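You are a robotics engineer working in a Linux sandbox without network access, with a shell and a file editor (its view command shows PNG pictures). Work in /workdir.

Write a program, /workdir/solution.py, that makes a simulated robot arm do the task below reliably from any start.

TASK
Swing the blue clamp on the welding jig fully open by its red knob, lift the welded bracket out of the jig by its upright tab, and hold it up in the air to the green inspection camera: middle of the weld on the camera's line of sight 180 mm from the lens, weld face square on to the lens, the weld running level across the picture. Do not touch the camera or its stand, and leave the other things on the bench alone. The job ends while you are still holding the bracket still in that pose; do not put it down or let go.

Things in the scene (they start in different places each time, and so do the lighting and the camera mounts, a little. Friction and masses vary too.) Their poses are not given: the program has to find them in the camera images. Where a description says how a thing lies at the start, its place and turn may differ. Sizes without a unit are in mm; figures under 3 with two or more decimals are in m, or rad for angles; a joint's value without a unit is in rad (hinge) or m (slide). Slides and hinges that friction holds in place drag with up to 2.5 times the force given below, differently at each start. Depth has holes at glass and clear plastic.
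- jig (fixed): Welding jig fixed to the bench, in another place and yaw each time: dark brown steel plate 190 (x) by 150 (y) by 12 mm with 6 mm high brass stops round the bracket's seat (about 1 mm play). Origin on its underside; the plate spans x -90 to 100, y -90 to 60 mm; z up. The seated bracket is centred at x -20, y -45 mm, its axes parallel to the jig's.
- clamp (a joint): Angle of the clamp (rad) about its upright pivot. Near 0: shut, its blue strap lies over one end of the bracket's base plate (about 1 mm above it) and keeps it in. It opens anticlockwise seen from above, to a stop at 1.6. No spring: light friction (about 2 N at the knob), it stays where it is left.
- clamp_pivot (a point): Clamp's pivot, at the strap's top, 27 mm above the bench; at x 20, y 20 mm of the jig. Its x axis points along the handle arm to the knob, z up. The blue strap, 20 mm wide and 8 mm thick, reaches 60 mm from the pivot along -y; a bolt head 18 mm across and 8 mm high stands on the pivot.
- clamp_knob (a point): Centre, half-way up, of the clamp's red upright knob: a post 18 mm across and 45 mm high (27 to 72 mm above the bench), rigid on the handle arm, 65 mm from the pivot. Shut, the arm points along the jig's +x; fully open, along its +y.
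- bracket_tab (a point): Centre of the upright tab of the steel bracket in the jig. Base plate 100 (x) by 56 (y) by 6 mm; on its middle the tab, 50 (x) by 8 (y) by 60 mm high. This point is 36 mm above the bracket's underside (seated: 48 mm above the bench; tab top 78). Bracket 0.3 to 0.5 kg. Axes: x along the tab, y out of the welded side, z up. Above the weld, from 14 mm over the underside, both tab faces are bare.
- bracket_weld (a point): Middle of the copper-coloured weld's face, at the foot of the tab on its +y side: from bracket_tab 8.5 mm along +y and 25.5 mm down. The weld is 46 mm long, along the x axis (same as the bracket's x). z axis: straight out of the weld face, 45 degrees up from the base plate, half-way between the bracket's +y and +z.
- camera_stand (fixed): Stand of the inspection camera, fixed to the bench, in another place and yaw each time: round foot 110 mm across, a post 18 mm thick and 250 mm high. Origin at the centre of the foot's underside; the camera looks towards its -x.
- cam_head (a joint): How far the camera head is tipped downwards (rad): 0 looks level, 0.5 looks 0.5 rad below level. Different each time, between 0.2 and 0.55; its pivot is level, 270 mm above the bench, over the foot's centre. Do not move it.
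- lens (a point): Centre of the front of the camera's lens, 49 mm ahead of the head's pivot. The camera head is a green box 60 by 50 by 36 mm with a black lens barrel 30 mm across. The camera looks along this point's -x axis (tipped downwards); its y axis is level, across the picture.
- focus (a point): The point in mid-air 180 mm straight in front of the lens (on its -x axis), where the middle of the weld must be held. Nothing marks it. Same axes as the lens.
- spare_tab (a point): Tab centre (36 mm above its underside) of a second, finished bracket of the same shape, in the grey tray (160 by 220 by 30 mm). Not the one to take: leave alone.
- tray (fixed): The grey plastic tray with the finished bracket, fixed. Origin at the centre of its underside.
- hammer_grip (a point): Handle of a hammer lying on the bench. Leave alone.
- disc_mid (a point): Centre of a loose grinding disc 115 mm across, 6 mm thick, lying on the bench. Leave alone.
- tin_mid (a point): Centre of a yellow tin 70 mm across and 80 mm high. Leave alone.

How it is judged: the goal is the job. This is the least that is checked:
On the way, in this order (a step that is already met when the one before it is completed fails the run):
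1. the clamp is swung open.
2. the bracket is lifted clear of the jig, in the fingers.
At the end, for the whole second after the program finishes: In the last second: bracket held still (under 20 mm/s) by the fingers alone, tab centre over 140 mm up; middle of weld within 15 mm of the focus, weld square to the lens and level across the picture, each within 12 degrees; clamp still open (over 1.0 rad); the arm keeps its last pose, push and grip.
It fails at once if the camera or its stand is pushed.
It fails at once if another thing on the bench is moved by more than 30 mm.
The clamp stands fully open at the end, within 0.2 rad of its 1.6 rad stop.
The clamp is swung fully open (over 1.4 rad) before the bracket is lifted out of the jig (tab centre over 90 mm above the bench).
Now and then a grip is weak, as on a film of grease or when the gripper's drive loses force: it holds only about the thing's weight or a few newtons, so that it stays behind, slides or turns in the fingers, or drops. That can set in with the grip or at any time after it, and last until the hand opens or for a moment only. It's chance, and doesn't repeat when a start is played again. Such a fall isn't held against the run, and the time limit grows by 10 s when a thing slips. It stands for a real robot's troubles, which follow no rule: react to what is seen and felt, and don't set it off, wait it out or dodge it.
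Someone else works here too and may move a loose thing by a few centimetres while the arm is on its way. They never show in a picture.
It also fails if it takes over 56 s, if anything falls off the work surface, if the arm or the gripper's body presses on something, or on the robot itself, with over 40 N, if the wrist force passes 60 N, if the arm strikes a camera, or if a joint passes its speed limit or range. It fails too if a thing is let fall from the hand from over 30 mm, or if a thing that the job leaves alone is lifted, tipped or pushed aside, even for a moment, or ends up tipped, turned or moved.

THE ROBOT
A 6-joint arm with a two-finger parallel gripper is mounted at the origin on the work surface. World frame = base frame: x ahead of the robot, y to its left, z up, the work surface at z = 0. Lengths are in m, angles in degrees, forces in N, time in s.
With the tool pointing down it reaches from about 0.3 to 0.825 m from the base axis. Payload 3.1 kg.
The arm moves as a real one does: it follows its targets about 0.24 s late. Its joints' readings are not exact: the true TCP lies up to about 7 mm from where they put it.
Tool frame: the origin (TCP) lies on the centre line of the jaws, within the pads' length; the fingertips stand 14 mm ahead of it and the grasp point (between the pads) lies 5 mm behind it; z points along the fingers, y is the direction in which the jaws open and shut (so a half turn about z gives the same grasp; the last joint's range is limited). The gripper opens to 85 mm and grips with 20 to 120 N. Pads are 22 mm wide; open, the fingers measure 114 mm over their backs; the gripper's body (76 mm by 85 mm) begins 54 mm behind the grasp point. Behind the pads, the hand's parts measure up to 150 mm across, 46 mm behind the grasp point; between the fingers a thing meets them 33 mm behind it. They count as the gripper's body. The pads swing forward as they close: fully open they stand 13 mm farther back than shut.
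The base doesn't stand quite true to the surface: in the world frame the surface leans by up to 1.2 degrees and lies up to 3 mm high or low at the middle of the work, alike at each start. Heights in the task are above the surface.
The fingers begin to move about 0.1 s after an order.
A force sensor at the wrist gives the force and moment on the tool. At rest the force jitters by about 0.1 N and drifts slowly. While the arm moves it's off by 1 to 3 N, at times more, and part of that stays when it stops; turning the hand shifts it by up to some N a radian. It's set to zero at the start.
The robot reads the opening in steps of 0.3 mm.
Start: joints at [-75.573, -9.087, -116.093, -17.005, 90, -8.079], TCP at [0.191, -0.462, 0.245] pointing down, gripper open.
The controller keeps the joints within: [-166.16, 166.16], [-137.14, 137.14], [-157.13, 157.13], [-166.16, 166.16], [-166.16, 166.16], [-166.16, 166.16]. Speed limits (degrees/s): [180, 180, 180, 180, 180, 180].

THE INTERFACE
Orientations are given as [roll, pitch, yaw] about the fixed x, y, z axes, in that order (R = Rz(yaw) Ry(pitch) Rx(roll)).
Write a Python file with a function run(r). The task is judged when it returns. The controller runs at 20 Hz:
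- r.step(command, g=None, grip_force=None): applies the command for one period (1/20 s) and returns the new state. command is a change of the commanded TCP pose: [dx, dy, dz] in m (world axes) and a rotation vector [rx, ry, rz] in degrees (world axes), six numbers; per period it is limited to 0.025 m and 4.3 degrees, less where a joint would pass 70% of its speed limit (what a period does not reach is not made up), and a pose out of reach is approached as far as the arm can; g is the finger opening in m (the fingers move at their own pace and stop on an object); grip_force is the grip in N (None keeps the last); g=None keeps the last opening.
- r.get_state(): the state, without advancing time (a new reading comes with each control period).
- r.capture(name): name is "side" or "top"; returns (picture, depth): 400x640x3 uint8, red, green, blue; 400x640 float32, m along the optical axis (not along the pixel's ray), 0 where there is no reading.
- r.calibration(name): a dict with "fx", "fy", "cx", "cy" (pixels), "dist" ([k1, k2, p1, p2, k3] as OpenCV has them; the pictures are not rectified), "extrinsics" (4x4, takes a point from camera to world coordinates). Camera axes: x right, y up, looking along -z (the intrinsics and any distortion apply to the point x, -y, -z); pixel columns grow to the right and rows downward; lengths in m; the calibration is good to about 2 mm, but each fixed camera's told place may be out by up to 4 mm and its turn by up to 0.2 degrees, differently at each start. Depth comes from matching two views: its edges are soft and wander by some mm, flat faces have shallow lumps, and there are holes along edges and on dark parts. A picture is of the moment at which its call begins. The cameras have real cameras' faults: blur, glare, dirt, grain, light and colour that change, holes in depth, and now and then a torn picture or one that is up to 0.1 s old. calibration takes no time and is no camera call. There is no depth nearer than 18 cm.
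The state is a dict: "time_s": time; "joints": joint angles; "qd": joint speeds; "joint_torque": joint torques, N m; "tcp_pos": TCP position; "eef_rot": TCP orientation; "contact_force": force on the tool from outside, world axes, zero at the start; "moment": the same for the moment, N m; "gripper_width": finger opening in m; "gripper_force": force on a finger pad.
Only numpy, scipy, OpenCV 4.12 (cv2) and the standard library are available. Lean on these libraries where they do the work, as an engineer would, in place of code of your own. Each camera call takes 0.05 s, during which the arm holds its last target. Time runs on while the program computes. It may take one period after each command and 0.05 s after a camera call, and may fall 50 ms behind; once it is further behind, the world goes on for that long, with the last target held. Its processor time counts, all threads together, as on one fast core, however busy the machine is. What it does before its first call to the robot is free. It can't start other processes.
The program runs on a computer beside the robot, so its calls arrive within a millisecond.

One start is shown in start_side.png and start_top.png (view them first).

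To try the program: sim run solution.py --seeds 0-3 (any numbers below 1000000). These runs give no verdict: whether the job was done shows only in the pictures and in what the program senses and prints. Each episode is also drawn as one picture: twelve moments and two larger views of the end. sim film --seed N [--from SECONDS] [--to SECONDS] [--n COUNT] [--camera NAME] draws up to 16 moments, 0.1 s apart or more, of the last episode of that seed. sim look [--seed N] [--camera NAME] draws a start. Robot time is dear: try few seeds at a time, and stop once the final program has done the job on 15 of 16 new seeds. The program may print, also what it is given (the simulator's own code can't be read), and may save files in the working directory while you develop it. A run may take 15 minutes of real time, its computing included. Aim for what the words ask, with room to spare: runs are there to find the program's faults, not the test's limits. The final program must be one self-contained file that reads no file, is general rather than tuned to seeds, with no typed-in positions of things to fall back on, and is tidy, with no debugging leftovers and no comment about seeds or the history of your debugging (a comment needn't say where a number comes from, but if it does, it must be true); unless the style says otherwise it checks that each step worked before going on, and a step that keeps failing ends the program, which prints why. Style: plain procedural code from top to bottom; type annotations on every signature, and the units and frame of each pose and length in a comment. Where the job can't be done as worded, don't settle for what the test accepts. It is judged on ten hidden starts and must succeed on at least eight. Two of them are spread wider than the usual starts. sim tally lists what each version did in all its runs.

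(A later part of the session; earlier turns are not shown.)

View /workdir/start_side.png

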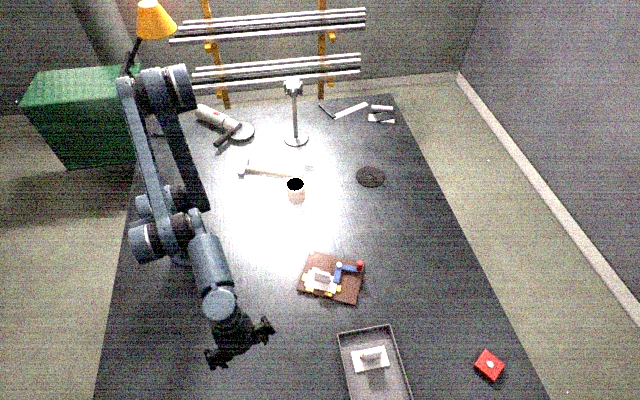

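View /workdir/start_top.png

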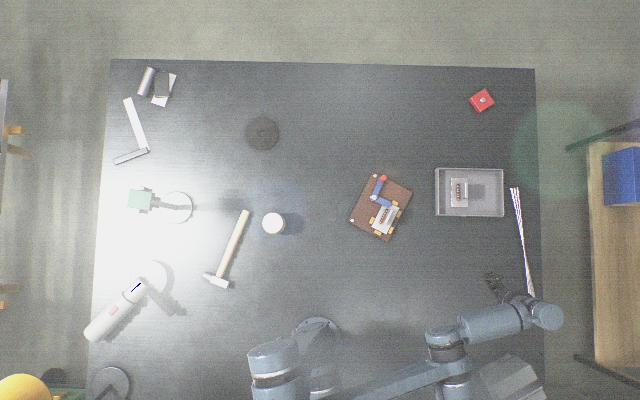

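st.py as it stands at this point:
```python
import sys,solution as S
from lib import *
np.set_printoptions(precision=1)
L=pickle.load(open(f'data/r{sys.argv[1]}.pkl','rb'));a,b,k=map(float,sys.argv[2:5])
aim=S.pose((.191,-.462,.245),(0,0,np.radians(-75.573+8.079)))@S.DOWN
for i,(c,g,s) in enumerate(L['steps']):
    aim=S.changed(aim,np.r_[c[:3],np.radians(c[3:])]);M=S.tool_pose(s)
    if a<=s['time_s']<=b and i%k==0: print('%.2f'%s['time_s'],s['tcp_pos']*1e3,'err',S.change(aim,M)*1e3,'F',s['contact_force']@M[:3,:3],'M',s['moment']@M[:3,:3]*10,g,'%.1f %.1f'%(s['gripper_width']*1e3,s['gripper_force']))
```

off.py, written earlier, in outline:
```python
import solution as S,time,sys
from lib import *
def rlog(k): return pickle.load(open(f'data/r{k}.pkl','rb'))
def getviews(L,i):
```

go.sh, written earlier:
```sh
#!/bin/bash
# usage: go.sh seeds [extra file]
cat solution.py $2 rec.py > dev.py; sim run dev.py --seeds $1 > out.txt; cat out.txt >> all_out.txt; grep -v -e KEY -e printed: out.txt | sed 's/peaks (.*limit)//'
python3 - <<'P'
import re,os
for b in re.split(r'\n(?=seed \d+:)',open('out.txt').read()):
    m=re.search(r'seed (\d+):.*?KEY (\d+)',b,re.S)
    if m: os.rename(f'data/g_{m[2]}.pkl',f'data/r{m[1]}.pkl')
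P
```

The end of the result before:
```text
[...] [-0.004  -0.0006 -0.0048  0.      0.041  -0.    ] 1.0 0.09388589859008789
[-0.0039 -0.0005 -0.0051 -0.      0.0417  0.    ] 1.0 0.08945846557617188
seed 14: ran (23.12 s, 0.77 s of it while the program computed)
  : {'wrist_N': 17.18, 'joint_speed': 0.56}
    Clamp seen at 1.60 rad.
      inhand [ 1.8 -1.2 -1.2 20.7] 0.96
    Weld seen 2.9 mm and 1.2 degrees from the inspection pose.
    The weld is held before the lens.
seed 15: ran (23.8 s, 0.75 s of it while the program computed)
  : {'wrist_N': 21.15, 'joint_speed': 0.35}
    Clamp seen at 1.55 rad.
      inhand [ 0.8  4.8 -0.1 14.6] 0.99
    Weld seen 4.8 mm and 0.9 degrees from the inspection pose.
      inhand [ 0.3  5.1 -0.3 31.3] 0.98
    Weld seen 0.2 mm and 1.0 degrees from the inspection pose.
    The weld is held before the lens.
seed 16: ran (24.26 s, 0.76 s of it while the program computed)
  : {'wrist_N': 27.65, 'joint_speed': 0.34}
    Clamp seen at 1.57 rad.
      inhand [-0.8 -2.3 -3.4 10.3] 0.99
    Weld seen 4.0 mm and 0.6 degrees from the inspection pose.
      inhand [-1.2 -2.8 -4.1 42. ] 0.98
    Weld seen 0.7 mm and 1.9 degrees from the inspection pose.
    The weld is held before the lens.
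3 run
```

```bash
cd /workdir; python3 st.py 16 6 11.5 2;  ./go.sh 20-27 dbg.py | grep -v drawn; cat > pk.py <<'E'
from off import *
for k in sys.argv[1:]:
    L=rlog(k);F=np.array([np.linalg.norm(s['contact_force']) for _,_,s in L['steps']]);t=np.array([s['time_s'] for _,_,s in L['steps']])
    lab,n=S.ndimage.label(F>13);print(k,[(round(float(t[lab==i][0]),1),int((lab==i).sum()),int(F[lab==i].max())) for i in range(1,n+1)])
E
python3 pk.py 14 15 16 20 21 22 23 24 25 26 27
```

```text
6.07 [643.7 -70.2  59.9] err [ 0.4 -0.   4.8  0.1  0.4 -0.3] F [ 2.  -1.6  0.2] M [ 0.6  0.8 -0.2] None 50.0 0.0
6.17 [643.7 -70.6  57.6] err [ 0.4 -0.4  2.5  0.   0.  -0.8] F [ 1.9 -1.3  0. ] M [ 0.6  0.9 -0.1] None 50.0 0.0
6.27 [643.7 -71.   56.6] err [ 0.4 -0.9  1.4 -0.  -0.3 -1.5] F [ 2.  -1.4 -0.2] M [ 0.6  0.9 -0.2] None 50.0 0.0
6.37 [643.7 -71.5  56.1] err [ 0.4 -1.4  0.9 -0.1 -0.4 -2.2] F [ 2.2 -1.1 -0.3] M [ 0.6  0.8 -0.3] None 50.0 0.0
6.47 [643.6 -72.   55.8] err [ 0.3 -1.8  0.7 -0.1 -0.3 -3. ] F [ 2.2 -0.9 -0.1] M [ 0.5  0.8 -0.3] 0.01 50.0 0.0
6.57 [643.5 -72.5  55.7] err [ 0.2 -2.3  0.5 -0.  -0.2 -3.8] F [ 1.9 -1.3 -0.1] M [ 0.8  0.9 -0.3] 0.01 36.9 0.1
6.67 [643.9 -69.4  55.7] err [ 0.6  0.8  0.6  1.8 -0.7  0.5] F [ 3.  -3.6 -0.3] M [ 4.6  0.5 -0.3] 0.01 21.8 0.8
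6.77 [643.8 -67.7  55.7] err [ 0.5  2.5  0.5 -5.1  0.9  5.4] F [ 0.7 -0.2  0.7] M [ 2.5 -1.  -0.6] 0.01 16.9 34.1
6.87 [643.9 -68.2  55.7] err [ 0.7  1.9  0.5  0.5 -0.3  0.9] F [ 1.3 -2.6 -0.2] M [ 4.6 -0.6  0.2] None 16.9 33.9
6.97 [643.9 -68.2  55.7] err [  0.9   1.2   0.5   0.3  -0.4 -10.3] F [ 0.9 -1.6 -1.2] M [ 2.6 -1.4  0.3] None 16.9 34.0
7.07 [643.9 -68.2  55.7] err [  1.3  -0.2   0.5   0.5  -0.7 -31. ] F [ 1.9 -2.  -1.4] M [3.2 0.3 0.6] None 16.9 34.1
7.17 [643.9 -68.1  55.6] err [  1.9  -2.1   0.6   0.7  -1.7 -53.4] F [ 3.6 -2.  -1.9] M [3.3 3.3 2.2] None 16.9 34.2
7.27 [643.7 -66.9  55.6] err [  2.7  -3.6   0.4   0.6  -2.3 -75.9] F [ 0.5 -2.8 -7.2] M [ 5.8 -1.5  2.8] None 16.9 34.7
7.37 [643.4 -65.4  55.4] err [  3.9  -5.2  -0.5   0.5  -3.1 -99.5] F [ -3.1  -4.6 -15.8] M [ 9.4 -9.   3.7] None 17.2 35.7
7.47 [642.7 -63.   55.4] err [   5.5   -6.1   -1.3    0.8   -3.7 -121.3] F [ -1.5  -4.3 -15.7] M [ 9.3 -4.9  3.8] None 17.2 35.7
7.57 [641.5 -59.2  55.5] err [   6.6   -6.1   -2.     1.    -3.6 -139. ] F [  3.2  -1.9 -10.6] M [3.5 3.5 2.1] None 17.2 35.2
7.67 [639.8 -55.2  55.5] err [   7.6   -6.2   -2.6    1.9   -3.6 -155.1] F [12.7  0.7 -3.7] M [-1.8 18.1  0.8] None 16.9 34.5
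7.77 [637.6 -50.8  55.6] err [   8.1   -6.4   -2.6    2.6   -3.1 -168.6] F [17.2  5.   1. ] M [-6.5 27.1 -0.5] None 16.9 34.0
7.87 [635.  -46.3  55.6] err [   8.8   -6.4   -2.5    3.    -2.3 -175.9] F [17.   5.5  0.7] M [-7.9 28.  -1.1] None 16.9 33.9
7.97 [632.  -41.8  55.5] err [   9.6   -6.4   -2.6    3.    -1.4 -182.2] F [15.1  5.   0.7] M [-8.  25.1 -1.4] None 16.9 34.0
8.07 [628.6 -37.6  55.5] err [  10.5   -6.3   -2.5    2.8   -0.9 -188.5] F [14.   5.8 -0.1] M [-8.2 21.4 -1.6] None 16.9 34.1
8.17 [624.7 -33.6  55.4] err [  11.3   -6.    -2.5    2.6   -0.5 -191.6] F [11.3  5.4 -1.4] M [-8.1 17.4 -1.6] None 17.2 34.2
8.27 [620.4 -29.8  55.4] err [  12.    -5.6   -2.5    2.3   -0.2 -191.5] F [ 9.   5.3 -1. ] M [-8.1 13.8 -2. ] None 17.2 34.3
8.37 [615.8 -26.4  55.4] err [  12.5   -4.9   -2.5    2.     0.1 -188.1] F [ 7.9  5.5 -3. ] M [-8.3 10.6 -2.1] None 17.2 34.3
8.47 [610.9 -23.4  55.4] err [  12.7   -3.8   -2.4    1.7    0.4 -181.4] F [ 5.9  5.5 -1.7] M [-9.   7.6 -2.6] None 17.2 34.4
8.57 [605.9 -21.   55.4] err [  12.7   -2.5   -2.4    1.4    0.5 -171.4] F [ 5.   6.5 -1.5] M [-10.    5.7  -3.1] None 17.2 34.3
8.67 [600.9 -19.   55.4] err [  12.2   -1.3   -2.4    1.4    0.6 -158.1] F [ 4.5  8.4 -2.1] M [-11.3   4.7  -3.6] None 17.2 34.3
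8.77 [596.1 -17.5  55.4] err [  11.4   -0.2   -2.4    1.4    0.8 -141.8] F [ 3.8  9.1 -0.6] M [-12.9   4.2  -4.3] None 17.2 34.3
8.87 [591.6 -16.5  55.4] err [  10.3    0.7   -2.4    1.4    0.8 -123. ] F [ 3.6 10.9 -0.5] M [-14.4   3.4  -4.8] None 17.2 34.2
8.97 [587.5 -15.9  55.4] err [   8.9    1.4   -2.3    1.3    1.  -101.9] F [ 3.5 10.8  0.1] M [-15.3   2.5  -5.4] None 17.2 34.2
9.07 [584.  -15.6  55.4] err [  7.4   1.8  -2.3   1.1   1.2 -78.9] F [ 3.6 11.4  0.7] M [-16.4   0.3  -6. ] None 17.2 34.2
9.17 [581.1 -15.4  55.4] err [  5.7   2.   -2.3   1.    1.4 -54.7] F [ 2.4 10.9 -0. ] M [-16.5  -0.2  -5.9] None 17.2 34.2
9.27 [579.  -15.3  55.4] err [  3.9   2.1  -2.3   1.    1.7 -29.4] F [ 1.5 10.8  0.9] M [-16.4  -0.6  -6. ] None 17.2 34.2
9.37 [577.5 -15.4  55.4] err [  2.9   2.1  -2.3   0.3   1.9 -14.8] F [ 1.5 11.2  0.6] M [-16.8  -1.2  -6.1] None 17.2 34.1
9.47 [576.6 -15.4  55.4] err [  2.9   2.2  -2.3   0.3   1.9 -14. ] F [ 1.9 11.2  0.4] M [-16.3  -1.4  -5.9] None 17.2 34.1
9.57 [575.9 -15.4  55.4] err [  2.9   2.2  -2.3   0.3   1.9 -14.5] F [ 1.5 11.2  0.5] M [-16.6  -1.7  -6. ] None 17.2 34.1
9.67 [575.1 -15.5  55.4] err [  3.    2.3  -2.3   0.3   1.9 -15. ] F [ 1.1 11.1  1. ] M [-16.7  -1.9  -6.2] None 17.2 34.1
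9.77 [574.3 -15.5  55.4] err [  3.    2.3  -2.3   0.4   1.9 -15.3] F [ 0.9 11.7  1. ] M [-16.9  -2.   -6.2] None 17.2 34.1
9.87 [573.4 -15.6  55.4] err [  3.    2.4  -2.3   0.4   1.9 -15.5] F [ 1.  11.7  1. ] M [-16.6  -1.9  -6. ] None 17.2 34.1
9.97 [572.6 -15.7  55.4] err [  3.    2.4  -2.3   0.4   1.9 -15.4] F [ 1.3 11.5  1.1] M [-17.   -2.5  -6.1] None 17.2 34.1
10.07 [571.8 -15.7  55.4] err [  3.    2.5  -2.3   0.3   1.9 -15.3] F [ 0.2 11.8  1.5] M [-17.1  -3.   -6.4] None 17.2 34.1
10.17 [570.9 -15.8  55.4] err [  3.    2.6  -2.3   0.3   1.9 -15.4] F [ 0.7 11.3  1.1] M [-16.8  -2.8  -6.1] None 17.2 34.1
10.27 [570.1 -15.9  55.4] err [  3.    2.6  -2.3   0.3   1.9 -15.3] F [ 0.4 11.5  1.4] M [-17.   -3.5  -6.2] None 17.2 34.1
10.37 [569.3 -16.1  55.5] err [  3.    2.7  -2.3   0.5   1.8 -15.2] F [ 0.9 11.7  1.4] M [-17.1  -2.8  -6.3] None 17.2 34.1
10.47 [568.4 -16.2  55.4] err [  3.    2.7  -2.3   0.5   1.9 -15.3] F [ 0.9 11.4  1.2] M [-16.8  -2.4  -6.2] None 17.2 34.1
10.57 [567.6 -16.3  55.4] err [  3.    2.8  -2.3   0.5   1.9 -15.2] F [ 0.9 11.4  0.9] M [-17.1  -2.5  -6.2] None 17.2 34.1
10.67 [566.8 -16.5  55.5] err [  3.    2.8  -2.3   0.5   1.9 -15.1] F [ 0.5 11.9  1.5] M [-17.5  -3.   -6.2] None 17.2 34.1
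10.77 [565.9 -16.6  55.4] err [  3.    2.9  -2.3   0.5   1.9 -15.1] F [ 0.4 11.7  1.3] M [-16.9  -3.4  -6.1] None 17.2 34.1
10.87 [565.1 -16.8  55.5] err [  3.    2.9  -2.3   0.6   1.9 -15.1] F [ 0.6 11.4  0.8] M [-17.1  -3.3  -6.2] None 17.2 34.1
10.97 [564.7 -16.9  55.6] err [  3.3   3.   -2.1   0.8   1.1 -15.5] F [-1.9 20.1  7.1] M [-32.5  -7.6  -4.5] None 17.2 33.5
11.07 [564.6 -16.9  55.6] err [ 0.8  2.4 -1.7  0.9  0.5 28.6] F [-4.  26.7 12. ] M [-43.7 -10.5  -3.1] 0.05 17.2 33.4
11.17 [562.4 -17.2  53.8] err [-1.3  2.1 -3.4 -0.3  5.6 27.3] F [4.1 0.1 0.9] M [ 0.1  1.7 -0.9] 0.05 30.3 0.0
11.27 [562.6 -17.4  54.1] err [-1.2  1.9 -3.1 -0.4  4.9 17.3] F [4.1 1.1 0.2] M [-0.5  1.8 -1. ] 0.05 45.3 0.0
11.37 [562.9 -18.3  55.1] err [-0.8  1.  -2.2 -0.7  3.1  9.7] F [4.1 1.  0.5] M [-0.4  1.7 -1. ] 0.05 50.0 0.0
11.47 [562.8 -19.   55.7] err [-0.9  0.3 -7.6 -0.7  2.9  5.1] F [3.9 1.2 0.5] M [-0.4  1.7 -0.9] None 50.0 0.0
seed 20: ran (28.77 s, 0.97 s of it while the program computed)
  : {'wrist_N': 33.29, 'joint_speed': 0.33}
    Clamp seen at 1.40 rad.
    Clamp seen at 1.60 rad.
      inhand [-0.1 -3.2 -3.4 12.2] 0.96
    Weld seen 4.5 mm and 0.7 degrees from the inspection pose.
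      inhand [-0.1 -3.6 -3.9  5.7] 0.99
    Weld seen 0.5 mm and 0.4 degrees from the inspection pose.
    The weld is held before the lens.
seed 21: ran (24.02 s, 0.68 s of it while the program computed)
  : {'wrist_N': 29.16, 'joint_speed': 0.34}
    Clamp seen at 1.57 rad.
      inhand [ 2.4 -1.6 -1.6 41.1] 0.98
    Weld seen 3.9 mm and 2.4 degrees from the inspection pose.
      inhand [ 2.7 -1.7 -2.7 73.3] 0.98
    Weld seen 1.0 mm and 1.8 degrees from the inspection pose.
    The weld is held before the lens.
seed 22: ran (23.23 s, 0.78 s of it while the program computed)
  : {'wrist_N': 21.96, 'joint_speed': 0.38}
    Clamp seen at 1.57 rad.
      inhand [-0.4 -1.3 -2.8 33.7] 0.96
    Weld seen 2.5 mm and 1.8 degrees from the inspection pose.
    The weld is held before the lens.
seed 23: ran (23.94 s, 0.64 s of it while the program computed)
  : {'wrist_N': 21.62, 'joint_speed': 0.34}
    Clamp seen at 1.62 rad.
      inhand [-0.4 -6.4 -5.3 37.1] 0.99
    Weld seen 7.8 mm and 2.1 degrees from the inspection pose.
      inhand [ 0.2 -6.2 -4.7 32.1] 1.0
    Weld seen 1.4 mm and 0.3 degrees from the inspection pose.
    The weld is held before the lens.
seed 24: ran (23.08 s, 0.58 s of it while the program computed)
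  : {'wrist_N': 21.71, 'joint_speed': 0.34}
    Clamp seen at 1.60 rad.
      inhand [ 1.4 -1.1 -1.1 11.7] 0.92
    Weld seen 2.4 mm and 0.7 degrees from the inspection pose.
    The weld is held before the lens.
seed 25: ran (22.21 s, 0.66 s of it while the program computed)
  : {'wrist_N': 21.48, 'joint_speed': 0.33}
    Clamp seen at 1.55 rad.
      inhand [-0.9 -0.7 -1.3 36.5] 0.99
    Weld seen 1.5 mm and 2.1 degrees from the inspection pose.
    The weld is held before the lens.
seed 26: ran (52.42 s, 3.57 s of it while the program computed)
  : {'wrist_N': 35.16, 'joint_speed': 0.46}
    Clamp seen at 1.60 rad.
    The grip on the bracket did not hold; taking it anew.
      loose [ 0.552 -0.132  0.051] (array([ 0.554, -0.136,  0.013]), array([-1.896,  2.1  , 38.319]))
    The grip on the bracket did not hold; taking it anew.
      loose [ 0.551 -0.128  0.047] (array([ 0.551, -0.134,  0.013]), array([-2.195,  1.983, 44.308]))
    The grip on the bracket did not hold; taking it anew.
      loose [ 0.548 -0.129  0.052] (array([ 0.551, -0.132,  0.012]), array([-2.401,  1.483, 43.138]))
      inhand [  4.8   1.3   0.8 -18. ] 0.91
    Weld seen 4.9 mm and 1.1 degrees from the inspection pose.
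      inhand [  4.8   1.3   0.5 -29.4] 0.94
    Weld seen 0.2 mm and 0.7 degrees from the inspection pose.
    The weld is held before the lens.
seed 27: ran (24.02 s, 0.77 s of it while the program computed)
  : {'wrist_N': 26.77, 'joint_speed': 0.33}
    Clamp seen at 1.57 rad.
      inhand [-3.5 -4.2  0.1 -9.3] 0.97
    Weld seen 5.2 mm and 0.5 degrees from the inspection pose.
      inhand [ -3.3  -3.8  -0.9 -15.8] 0.99
    Weld seen 0.9 mm and 0.4 degrees from the inspection pose.
    The weld is held before the lens.
8 run
14 [(11.2, 4, 16)]
15 [(7.7, 4, 21), (8.1, 4, 19), (9.0, 6, 17), (10.7, 2, 19)]
16 [(7.4, 4, 18), (7.7, 10, 18), (10.9, 4, 29), (17.2, 1, 13)]
20 [(6.3, 12, 32), (6.9, 9, 28), (8.8, 1, 13), (8.9, 6, 14), (14.0, 1, 13), (15.0, 3, 24), (20.9, 1, 13), (21.1, 1, 13), (21.2, 3, 17)]
21 [(7.6, 7, 30), (10.9, 2, 18)]
22 [(11.1, 3, 24)]
23 [(7.5, 3, 14), (7.8, 6, 14), (11.0, 2, 18)]
24 [(6.9, 4, 15), (8.8, 1, 13), (10.3, 3, 25)]
25 [(7.6, 4, 21), (10.4, 3, 22)]
26 [(7.3, 2, 13), (8.8, 1, 13), (10.9, 3, 22), (25.6, 1, 17), (25.7, 1, 14), (35.0, 8, 42), (35.5, 2, 18), (35.8, 5, 21), (36.3, 3, 13), (45.2, 7, 41), (45.8, 3, 16)]
27 [(7.3, 7, 20), (7.8, 6, 25), (8.1, 12, 28), (8.8, 1, 13), (11.1, 3, 22), (18.1, 1, 13)]
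```

```bash
cd /workdir; python3 st.py 26 16.3 19.5 3; echo; python3 st.py 26 24.5 29 3; echo;  python3 st.py 26 34.2 38 2; echo; python3 st.py 26 44.5 46.4 2
```

```text
16.37 [ 552.1 -132.2   51.8] err [ 0.5  0.1  0.8  0.2 -0.5 -0.6] F [ 0.  -0.2 -0.1] M [0.1 0.1 0.2] None 40.1 0.0
16.52 [ 552.  -132.2   51.6] err [ 0.5  0.2  0.5  0.3 -0.4 -0.6] F [-0.  -0.3  0. ] M [0.1 0.  0.1] 0.0168 34.1 0.0
16.67 [ 552.  -132.2   51.5] err [ 0.5  0.2  0.4  0.3 -0.3 -0.6] F [-0.1 -0.4 -0. ] M [0.2 0.1 0.2] 0.012 15.3 0.0
16.82 [ 552.  -132.    51.4] err [ 0.5  0.4  0.3  1.1 -0.4 -0.5] F [ 0.  -0.9  0.1] M [1.4 0.1 0. ] 0.0072 10.4 0.4
16.97 [ 552.  -132.    51.4] err [ 0.5  0.4  0.4  1.1 -0.5  3.9] F [-0.6 -0.9 -0.5] M [ 2.4 -0.3 -0.2] 0 7.6 19.9
17.12 [ 552.  -132.    51.4] err [ 0.5  0.4  0.4  1.1 -0.5  4.2] F [-0.1 -0.6 -0.7] M [ 2.1  0.1 -0.3] 0 7.6 19.9
17.27 [ 552.  -132.    51.4] err [ 0.5  0.4  0.4  1.2 -0.5  4.2] F [-0.1 -0.7 -0.5] M [ 2.2  0.2 -0.4] 0 7.6 19.9
17.42 [ 552.  -132.    51.4] err [ 0.5  0.4  0.3  1.1 -0.5  4.2] F [-0.2 -0.6 -0.5] M [ 2.1  0.1 -0.3] 0 7.6 19.9
17.57 [ 551.9 -132.3   51.4] err [ 0.4  0.1  0.3  0.2 -0.   4. ] F [-0.4 -0.3  0.4] M [ 0.1 -0.1  0. ] 0.04 13.7 0.0
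17.72 [ 551.9 -132.3   51.4] err [ 0.4  0.1  0.4  0.1 -0.1  4. ] F [-0.2 -0.2  0.1] M [ 0.2 -0.   0.1] 0.04 36.0 0.0
17.87 [ 551.9 -132.2   51.4] err [ 0.4  0.1 -1.6  0.1 -0.1  4. ] F [-0.  -0.4  0.1] M [0.2 0.1 0.2] None 40.1 0.0
18.02 [ 551.6 -132.2   51.4] err [  0.1  -0.  -26.5   0.6   1.3   3.9] F [-0.1  0.2  1.3] M [-0.2  0.2  0.1] None 40.1 0.0
18.17 [ 548.4 -130.9   62.7] err [ -3.    1.  -45.7   3.9  10.2   4. ] F [-0.  -1.6  0.6] M [0.3 0.1 0.1] None 40.1 0.0
18.32 [ 549.3 -131.3   87.5] err [ -2.1   0.6 -28.6   2.9   7.5   4.1] F [-0.7  0.3 -0.8] M [0.2 0.1 0.2] None 40.1 0.0
18.47 [ 549.6 -131.4  103.7] err [ -1.8   0.5 -12.4   2.4   6.2   2.5] F [-0.1 -0.7  0.3] M [0.1 0.  0.1] None 40.1 0.0
18.62 [ 550.5 -131.7  111.2] err [-0.7  0.8 -5.3  1.5  3.8  4.5] F [ 0.1 -0.2  0.4] M [0.3 0.1 0.1] None 40.1 0.0
18.77 [ 550.7 -132.   114.5] err [ 3.7  9.4 -7.7  0.8  2.7 51.7] F [ 0.1 -1.1  0.4] M [0.3 0.2 0.2] None 40.1 0.0
18.92 [ 548.8 -136.1  119.5] err [ 10.3  23.8 -15.    0.    2.1 128.7] F [-0.  -0.7  0.7] M [0.3 0.2 0.1] None 40.1 0.0
19.07 [ 543.7 -147.1  129.1] err [ 17.3  39.2 -22.6  -0.9   1.8 207.4] F [ 0.7 -1.2  0.1] M [0.8 0.5 0. ] None 40.1 0.0
19.22 [ 534.  -169.7  143.4] err [ 22.1  47.9 -28.8  -1.8   2.1 262.8] F [ 1.9 -0.4 -0.3] M [0.6 0.3 0.1] None 40.1 0.0
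19.37 [ 521.7 -198.2  161.8] err [ 25.1  52.6 -32.1  -2.9   2.3 293.3] F [-0.1  0.1  1.6] M [0.2 0.  0. ] None 40.1 0.0

24.64 [ 555.2 -131.5   62.9] err [ 0.9  2.3 11.8  0.3  0.6  3. ] F [ 0.1 -0.  -0.6] M [0.4 0.3 0. ] None 40.1 0.0
24.79 [ 554.9 -132.9   55.4] err [0.5 1.  4.7 0.2 0.6 1.1] F [-0.8 -0.6  0.7] M [ 0.3  0.1 -0. ] None 40.1 0.0
24.94 [ 554.7 -134.3   52.5] err [ 0.3 -0.4  1.8  0.  -0.  -1.1] F [-0.4  0.  -0.1] M [0.3 0.3 0.2] None 40.1 0.0
25.09 [ 554.5 -135.4   51.6] err [ 0.1 -1.5  0.9 -0.1 -0.3 -2.8] F [-0.2 -0.3  0.1] M [0.3 0.2 0.1] None 40.1 0.0
25.24 [ 554.3 -135.9   51.3] err [-0.  -2.   0.5 -0.  -0.3 -3.7] F [ 0.  -0.7  0. ] M [0.3 0.2 0.2] 0.0184 40.1 0.0
25.39 [ 554.3 -135.9   51.1] err [-0.1 -2.   0.4  0.2 -0.2 -3.9] F [-1.9 -2.1 -1.9] M [ 5.6 -1.8  0.4] 0.013600000000000001 19.1 1.7
25.54 [ 555.2 -130.8   50.9] err [1.2 3.1 0.1 0.1 0.1 1.7] F [-0.7 -0.6 -1.1] M [0.5 0.2 0.1] 0.0088 12.0 0.0
25.69 [ 555.  -130.6   50.8] err [ 1.7  2.9 -0.5 -0.7  0.9  1.6] F [-5.1 -6.6 -9.2] M [ 16.5 -10.3   4.1] 0.004 9.8 21.2
25.84 [ 553.6 -129.3   48.8] err [ 1.1  3.5 -3.3  3.3  4.3  2. ] F [ 0.7 -9.1 -0.7] M [18.9  0.8  3.6] 0 8.7 19.6
25.99 [ 552.4 -129.2   48. ] err [ 0.3  2.5 -4.2  3.9  6.1  1.6] F [ 0.4 -7.6 -1.8] M [17.8  1.6  3.7] 0 8.5 21.5
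26.14 [ 551.5 -128.8   47.1] err [-0.3  2.1 -5.   4.2  8.1  2. ] F [-0.1 -6.4 -1.6] M [15.5  0.4  3.4] 0 7.9 21.5
26.29 [ 551.1 -128.1   47. ] err [-0.7  2.6 -5.1  4.2  8.7  3.1] F [ 0.2 -4.9 -0.4] M [11.6  1.1  2.9] 0.04 7.9 19.5
26.44 [ 551.4 -130.6   49.4] err [-0.3  0.1 -2.7  1.5  4.8  0.1] F [-0.  -0.3 -0.3] M [0.2 0.2 0.1] 0.04 28.7 0.0
26.59 [ 551.6 -132.6   51.4] err [-0.1 -1.9 -0.8  0.3  1.5 -3.1] F [ 0.2 -0.3 -0. ] M [0.3 0.3 0.1] 0.04 39.9 0.0
26.74 [ 551.8 -133.9   53. ] err [ -0.2  -4.  -15.4  -0.6  -1.   -5.2] F [-0.1 -0.9  1.2] M [0.4 0.2 0.1] None 40.1 0.0
26.89 [ 550.4 -131.4   61.6] err [ -1.7  -3.1 -39.2   0.6   2.5  -1.8] F [ 0.1 -0.4 -0.2] M [0.3 0.3 0.1] None 40.1 0.0
27.04 [ 549.8 -129.2   83.2] err [ -2.5  -1.7 -33.8   1.4   4.5  -1.1] F [-0.3 -1.5  0.6] M [0.3 0.3 0.1] None 40.1 0.0
27.19 [ 550.8 -128.4  104. ] err [ -1.5  -0.9 -13.1   0.2   1.2  -0.8] F [-0.2  0.3 -1. ] M [0.5 0.3 0.1] None 40.1 0.0
27.34 [ 551.2 -127.8  112.3] err [-1.1 -0.3 -4.8  0.4  1.7 -0.7] F [ 0.5 -0.6 -0.8] M [0.3 0.2 0.1] None 40.1 0.0
27.49 [ 551.7 -127.6  115.3] err [ 1.4  4.3 -4.6 -0.4  2.5 26.5] F [ 0.1 -0.5  0.3] M [0.4 0.4 0.1] None 40.1 0.0
27.64 [ 551.2 -128.   118.2] err [  6.9  16.8 -10.1  -2.6   4.5  93.7] F [ 0.4 -0.5 -0.4] M [0.4 0.4 0.1] None 40.1 0.0
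27.79 [ 548.3 -133.3  124.7] err [ 13.3  31.8 -16.6  -6.1   6.7 171.5] F [ 2.6 -2.3  1.1] M [1.1 1.2 0.2] None 40.1 0.0
27.94 [ 541.  -150.9  135.3] err [ 17.8  40.  -22.7  -8.    8.5 230.7] F [ 0.2 -0.6  0.6] M [0.4 0.4 0. ] None 40.1 0.0
28.09 [ 531.3 -173.3  149.9] err [ 21.6  46.9 -27.1  -9.3   9.7 274.9] F [ 2.6  1.4 -1.1] M [0.4 0.3 0. ] None 40.1 0.0
28.24 [ 519.5 -200.4  167.3] err [ 23.7  49.9 -29.2  -9.9  10.1 296.4] F [ 1.3  0.4 -0.3] M [0.4 0.2 0. ] None 40.1 0.0
28.39 [ 506.7 -229.6  186. ] err [ 23.9  49.1 -28.8 -10.    9.9 293.3] F [-2.2 -2.1 -1. ] M [0.3 0.  0.2] None 40.1 0.0
28.54 [ 493.7 -258.4  204.6] err [ 22.1  44.6 -25.9  -9.4   9.  265.7] F [-0.4 -0.1 -1.9] M [ 0.2 -0.   0.1] None 40.1 0.0
28.69 [ 481.1 -285.6  221.3] err [ 17.8  35.3 -20.8  -8.1   7.5 213.4] F [-0.8 -1.2 -1.5] M [0.1 0.1 0. ] None 40.1 0.0
28.84 [ 468.1 -311.   234.9] err [  9.4  20.  -13.8 -12.4  11.5 139.3] F [-1.1  7.   0.6] M [-6.2 -1.4  0.2] None 40.1 0.0
28.99 [ 461.7 -324.3  244. ] err [ 3.9  8.7 -6.  -9.   7.9 63.8] F [-0.5 -1.2  0.3] M [-0.2  0.   0.1] None 40.1 0.0

34.20 [ 551.4 -132.7   51.7] err [ 0.3 -0.8  0.7  0.  -0.4 -1.7] F [ 0.  -0.4  0. ] M [0.4 0.2 0.2] None 40.1 0.0
34.30 [ 551.4 -132.7   51.5] err [ 0.3 -0.8  0.5  0.  -0.3 -1.7] F [-0.  -0.4 -0. ] M [0.4 0.3 0.1] 0.0184 40.1 0.0
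34.40 [ 551.4 -132.7   51.4] err [ 0.2 -0.8  0.4  0.1 -0.2 -1.8] F [-0.1 -0.3  0.2] M [0.3 0.2 0.1] 0.0152 26.8 0.0
34.50 [ 551.4 -132.3   51.2] err [ 0.2 -0.4  0.3 -0.6  0.2 -0.8] F [ 0.7  0.3 -0. ] M [-0.   0.4  0.1] 0.012 15.3 0.0
34.60 [ 551.4 -131.9   51.3] err [ 0.2 -0.1  0.3 -0.2  0.2 -0.6] F [-1.  -3.1 -2.3] M [ 7.9 -1.8  1.5] 0.0088 12.3 7.9
34.70 [ 551.6 -130.7   51.3] err [ 0.7  1.1  0.2 -3.4  1.3  2.5] F [-2.8 -4.5 -5. ] M [12.6 -6.5  2.9] 0.005599999999999999 11.2 18.1
34.80 [ 551.6 -130.7   51.3] err [ 1.1  1.1 -0.2 -2.9  1.2  2.3] F [-2.9 -5.1 -5.6] M [13.8 -6.   2.9] 0 11.2 18.0
34.90 [ 551.5 -130.7   51.3] err [ 1.5  1.1 -0.8 -2.7  1.   2.3] F [-2.  -3.6 -5.9] M [11.  -4.6  2.8] 0 11.2 17.9
35.00 [ 551.  -130.4   51.4] err [ 1.   1.4 -1.3 -0.5  0.7 -0.6] F [-13.6 -25.  -31.7] M [ 60.7 -28.4  14. ] 0 8.2 109.3
35.10 [ 550.9 -130.3   51.4] err [ 1.7  0.7 -2.1 -0.1  0.5 -0.7] F [ -9.9 -17.7 -25.6] M [ 48.4 -22.1  13.9] 0 8.2 109.1
35.20 [ 550.3 -130.1   51.5] err [ 1.9  0.2 -2.9  0.1  0.9 -0.4] F [ -8.8 -17.  -22.4] M [ 46.4 -20.8  12.6] 0 7.9 108.6
35.30 [ 549.5 -129.7   51.6] err [ 1.6  0.2 -3.7  0.2  1.2  0. ] F [ -6.8 -14.2 -17.1] M [ 38.9 -16.7  11.3] None 7.6 108.1
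35.40 [ 549.  -129.2   51.8] err [ 1.1  0.7 -7.5  0.6  1.2  0.6] F [-2.4 -8.3 -9. ] M [23.7 -7.2 10.7] None 7.6 107.5
35.50 [ 547.9 -128.8   52.1] err [ -0.    1.  -13.    2.3   4.   -0.9] F [ 1.3 -2.2  3.7] M [ 6.6  5.8 16.8] None 7.1 114.7
35.60 [ 547.1 -127.7   53.6] err [-2.   1.5  1.8  3.5  6.4 -1.2] F [ 8.1  4.3 14.1] M [-8.5 17.  15.4] None 7.1 114.2
35.70 [ 547.  -127.6   55.2] err [-2.   1.6  3.4  2.8  6.1 -0.3] F [ 0.4 -6.8 -1.4] M [14.6  1.8 12.9] None 6.8 114.1
35.80 [ 547.3 -127.6   54.9] err [-1.7  1.6  3.1  1.8  5.2  0.2] F [ -3.9 -12.   -6.7] M [26.6 -8.6 12. ] None 6.8 114.2
35.90 [ 547.5 -127.8   53.6] err [-1.5  1.4  1.8  1.2  4.6 -0.1] F [ -6.8 -16.  -10.7] M [ 33.  -14.7  13.4] None 6.8 117.3
36.00 [ 547.6 -127.9   52.8] err [-1.4  1.3  1.   1.2  4.2 -0.4] F [ -4.4 -12.1  -4.1] M [ 25.2 -10.8  14.7] None 6.8 120.7
36.10 [ 547.8 -128.5   52.2] err [-1.2  0.7  0.3  1.5  3.4 -1.9] F [-1.6 -7.4 -3.8] M [20.2 -3.4 16.5] None 6.8 126.2
36.20 [ 547.9 -128.6   52.1] err [-1.1  0.6  0.2  1.6  3.  -2.1] F [ -2.7 -10.2  -6.7] M [26.2 -4.7 16.6] None 6.8 127.2
36.30 [ 547.9 -128.6   52.1] err [-1.1  0.6  0.2  1.4  2.9 -2.1] F [ -3.5 -10.7  -7.5] M [27.4 -6.4 16.6] None 6.8 127.4
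36.40 [ 547.9 -128.6   52.1] err [-1.1  0.6  0.2  1.4  2.9 -2.1] F [ -3.7 -11.1  -7.7] M [28.2 -6.6 16.6] 0.04 6.8 127.5
36.50 [ 548.8 -129.3   52.8] err [-0.2 -0.1  1.  -0.6 -0.1  1. ] F [-0.  -0.2 -0.2] M [-0.   0.6  0.1] 0.04 20.2 0.0
36.60 [ 548.5 -129.4   52.2] err [-0.5 -0.2  0.4 -0.2  0.9  0.5] F [-0.3 -0.3 -0.1] M [0.5 0.2 0.2] 0.04 35.2 0.0
36.70 [ 548.3 -129.4   51.7] err [-0.7 -0.2 -0.1  0.1  1.8  0.5] F [-0.2 -0.6  0. ] M [0.3 0.1 0.1] 0.04 39.9 0.0
36.80 [ 548.3 -129.3   51.5] err [-0.7 -0.5 -8.   0.2  2.2  0.5] F [-0.2 -0.3 -0. ] M [0.5 0.2 0.1] None 40.1 0.0
36.90 [ 548.  -129.    51.5] err [ -1.   -1.2 -27.2   0.6   3.3   0.9] F [ 0.2 -0.2  0.9] M [0.  0.5 0.1] None 40.1 0.0
37.00 [ 546.8 -128.9   57.9] err [ -2.2  -2.2 -42.6   2.4   8.3   0.3] F [-1.1 -0.5  0.9] M [0.5 0.2 0. ] None 40.1 0.0
37.10 [ 547.7 -130.    73.7] err [ -1.3  -4.1 -41.1   1.4   5.5  -2.3] F [ 1.6 -0.1  0.3] M [0.2 0.3 0.2] None 40.1 0.0
37.20 [ 548.3 -130.7   90.7] err [ -0.7  -4.8 -26.1   0.5   3.   -4.4] F [ 1.6  0.4 -2.3] M [ 0.1 -0.   0.2] None 40.1 0.0
37.30 [ 548.7 -129.8  103. ] err [ -0.3  -3.9 -13.8  -0.1   1.3  -3.8] F [ 0.1 -0.5 -0.5] M [0.3 0.3 0.2] None 40.1 0.0
37.40 [ 548.4 -128.8  109.3] err [-0.6 -2.9 -7.4  0.3  2.3 -3.5] F [ 0.  -0.   0.6] M [0.5 0.3 0.2] None 40.1 0.0
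37.50 [ 548.5 -127.7  112.9] err [-0.2 -1.4 -4.1  0.2  2.2  0.6] F [-0.3 -0.6 -0.2] M [0.5 0.2 0.2] None 40.1 0.0
37.60 [ 548.7 -126.9  114.8] err [ 1.4  2.7 -4.3 -0.6  2.4 23.1] F [ 0.2 -0.7 -0.1] M [0.4 0.4 0.2] None 40.1 0.0
37.70 [ 548.4 -126.9  116.5] err [ 4.1  9.2 -6.9 -1.9  3.2 61.1] F [-0.2  0.   0.6] M [0.4 0.3 0.2] None 40.1 0.0
37.80 [ 547.6 -127.5  119.1] err [  7.7  18.  -10.4  -3.7   4.2 108.3] F [-0.4 -0.9  0.2] M [0.4 0.5 0.1] None 40.1 0.0
37.90 [ 545.7 -130.7  123.3] err [ 11.4  27.  -14.1  -6.1   5.3 156.7] F [-0.2 -0.4  0.4] M [0.4 0.5 0.1] None 40.1 0.0
38.00 [ 542.1 -139.1  128.9] err [ 14.4  33.1 -17.7  -7.3   6.1 197.7] F [-0.5  0.8  1. ] M [0.3 0.3 0.1] None 40.1 0.0

44.50 [ 551.3 -131.    50.9] err [ 0.3 -0.5  0.6 -0.4 -0.2 -1. ] F [-0.1 -0.6  0. ] M [0.4 0.3 0.2] 0.02 40.1 0.0
44.60 [ 551.3 -131.    50.8] err [ 0.3 -0.5  0.5 -0.4 -0.1 -1. ] F [ 0.1 -0.6  0.1] M [0.4 0.3 0.2] 0.0168 34.1 0.0
44.70 [ 551.3 -131.    50.7] err [ 0.3 -0.5  0.4 -0.4 -0.1 -1. ] F [-0.  -0.4 -0.1] M [0.4 0.2 0.1] 0.013600000000000001 19.1 0.0
44.80 [ 551.1 -130.8   50.5] err [ 0.2 -0.4  0.3 -0.2  0.3 -0.8] F [-0.3 -1.5  0. ] M [2.2 0.  0.1] 0.0104 13.7 0.4
44.90 [ 551.2 -130.3   50.5] err [ 0.2  0.2  0.2  0.1  0.4 -0.4] F [-1.4 -4.5 -3.3] M [11.3 -2.9  2.3] 0.0072 10.6 12.7
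45.00 [ 551.2 -130.    50.6] err [ 0.7  0.5  0.   0.1  0.3 -0.1] F [-2.9 -6.8 -6. ] M [17.2 -5.4  3.3] 0.004 10.4 18.8
45.10 [ 551.2 -129.9   50.6] err [ 1.4  0.5 -0.5 -0.1  0.3  0. ] F [-2.3 -4.8 -5.7] M [13.1 -4.6  3.3] 0 10.4 18.8
45.20 [ 551.1 -129.9   50.6] err [ 1.6  0.5 -1.1  0.   0.1 -0. ] F [-1.  -3.5 -7.2] M [10.7 -2.5  3.4] 0 10.4 18.8
45.30 [ 550.5 -129.6   50.8] err [ 1.3  0.5 -1.7  0.5  0.2 -2.2] F [ -9.5 -19.4 -29.2] M [ 50.9 -20.2  14.3] 0 7.4 113.8
45.40 [ 550.2 -129.4   50.8] err [ 1.8 -0.2 -2.5  0.4  0.5 -2. ] F [ -8.4 -16.5 -23.5] M [ 45.5 -18.5  13.6] 0 7.4 113.4
45.50 [ 549.7 -129.    51. ] err [ 2.1 -0.6 -3.1  0.6  0.6 -1.5] F [ -5.1 -11.9 -16.4] M [ 34.3 -11.8  12.9] 0 7.1 112.9
45.60 [ 549.2 -128.6   51.2] err [ 1.6 -0.1 -5.1  0.8  0.5 -1. ] F [-0.6 -6.2 -8.1] M [19.2 -2.7 12.5] None 7.1 112.4
45.70 [ 548.6 -128.    51.5] err [  1.    0.4 -10.1   1.5   1.1  -0.4] F [5.  1.1 3.7] M [ 0.4 10.1 11.9] None 7.1 112.0
45.80 [ 547.7 -127.1   52.7] err [  0.2   1.3 -14.1   3.9   4.1   0.3] F [ 9.1  2.5 12.5] M [-7.8 21.6 10.5] None 6.8 112.0
45.90 [ 547.2 -126.5   56.4] err [ -0.4   1.9 -12.6   4.6   4.8   2.7] F [ 7.1 -0.7  4.3] M [-1.1 16.2  1.4] None 6.6 118.1
46.00 [ 545.7 -130.1   60.2] err [-1.9 -1.6 -8.9  2.7  6.6 -3.1] F [-1.6 -2.   4.6] M [1.3 0.3 0.2] None 6.6 118.2
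46.10 [ 544.5 -133.8   63.5] err [-3.  -5.3 -5.6 -3.4  7.7 -7.8] F [-0.9  0.3  4.3] M [-0.3 -0.   0.3] None 6.6 118.2
46.20 [ 545.1 -131.2   65.3] err [-2.5 -2.7 -3.8  0.6  5.7 -4.6] F [-0.3 -0.8  3.7] M [ 0.4 -0.5  0.1] None 6.6 118.3
46.30 [ 545.4 -129.7   66.4] err [-2.1 -1.2 -8.5  1.3  5.  -2.3] F [-0.1 -0.6  4.5] M [0.7 0.3 0.1] None 6.6 118.3
46.40 [ 545.3 -128.6   68. ] err [ -2.3  -0.2 -22.8   1.9   6.4  -0.6] F [-0.4 -1.3  5.9] M [1.  0.5 0.2] None 6.6 118.3
```

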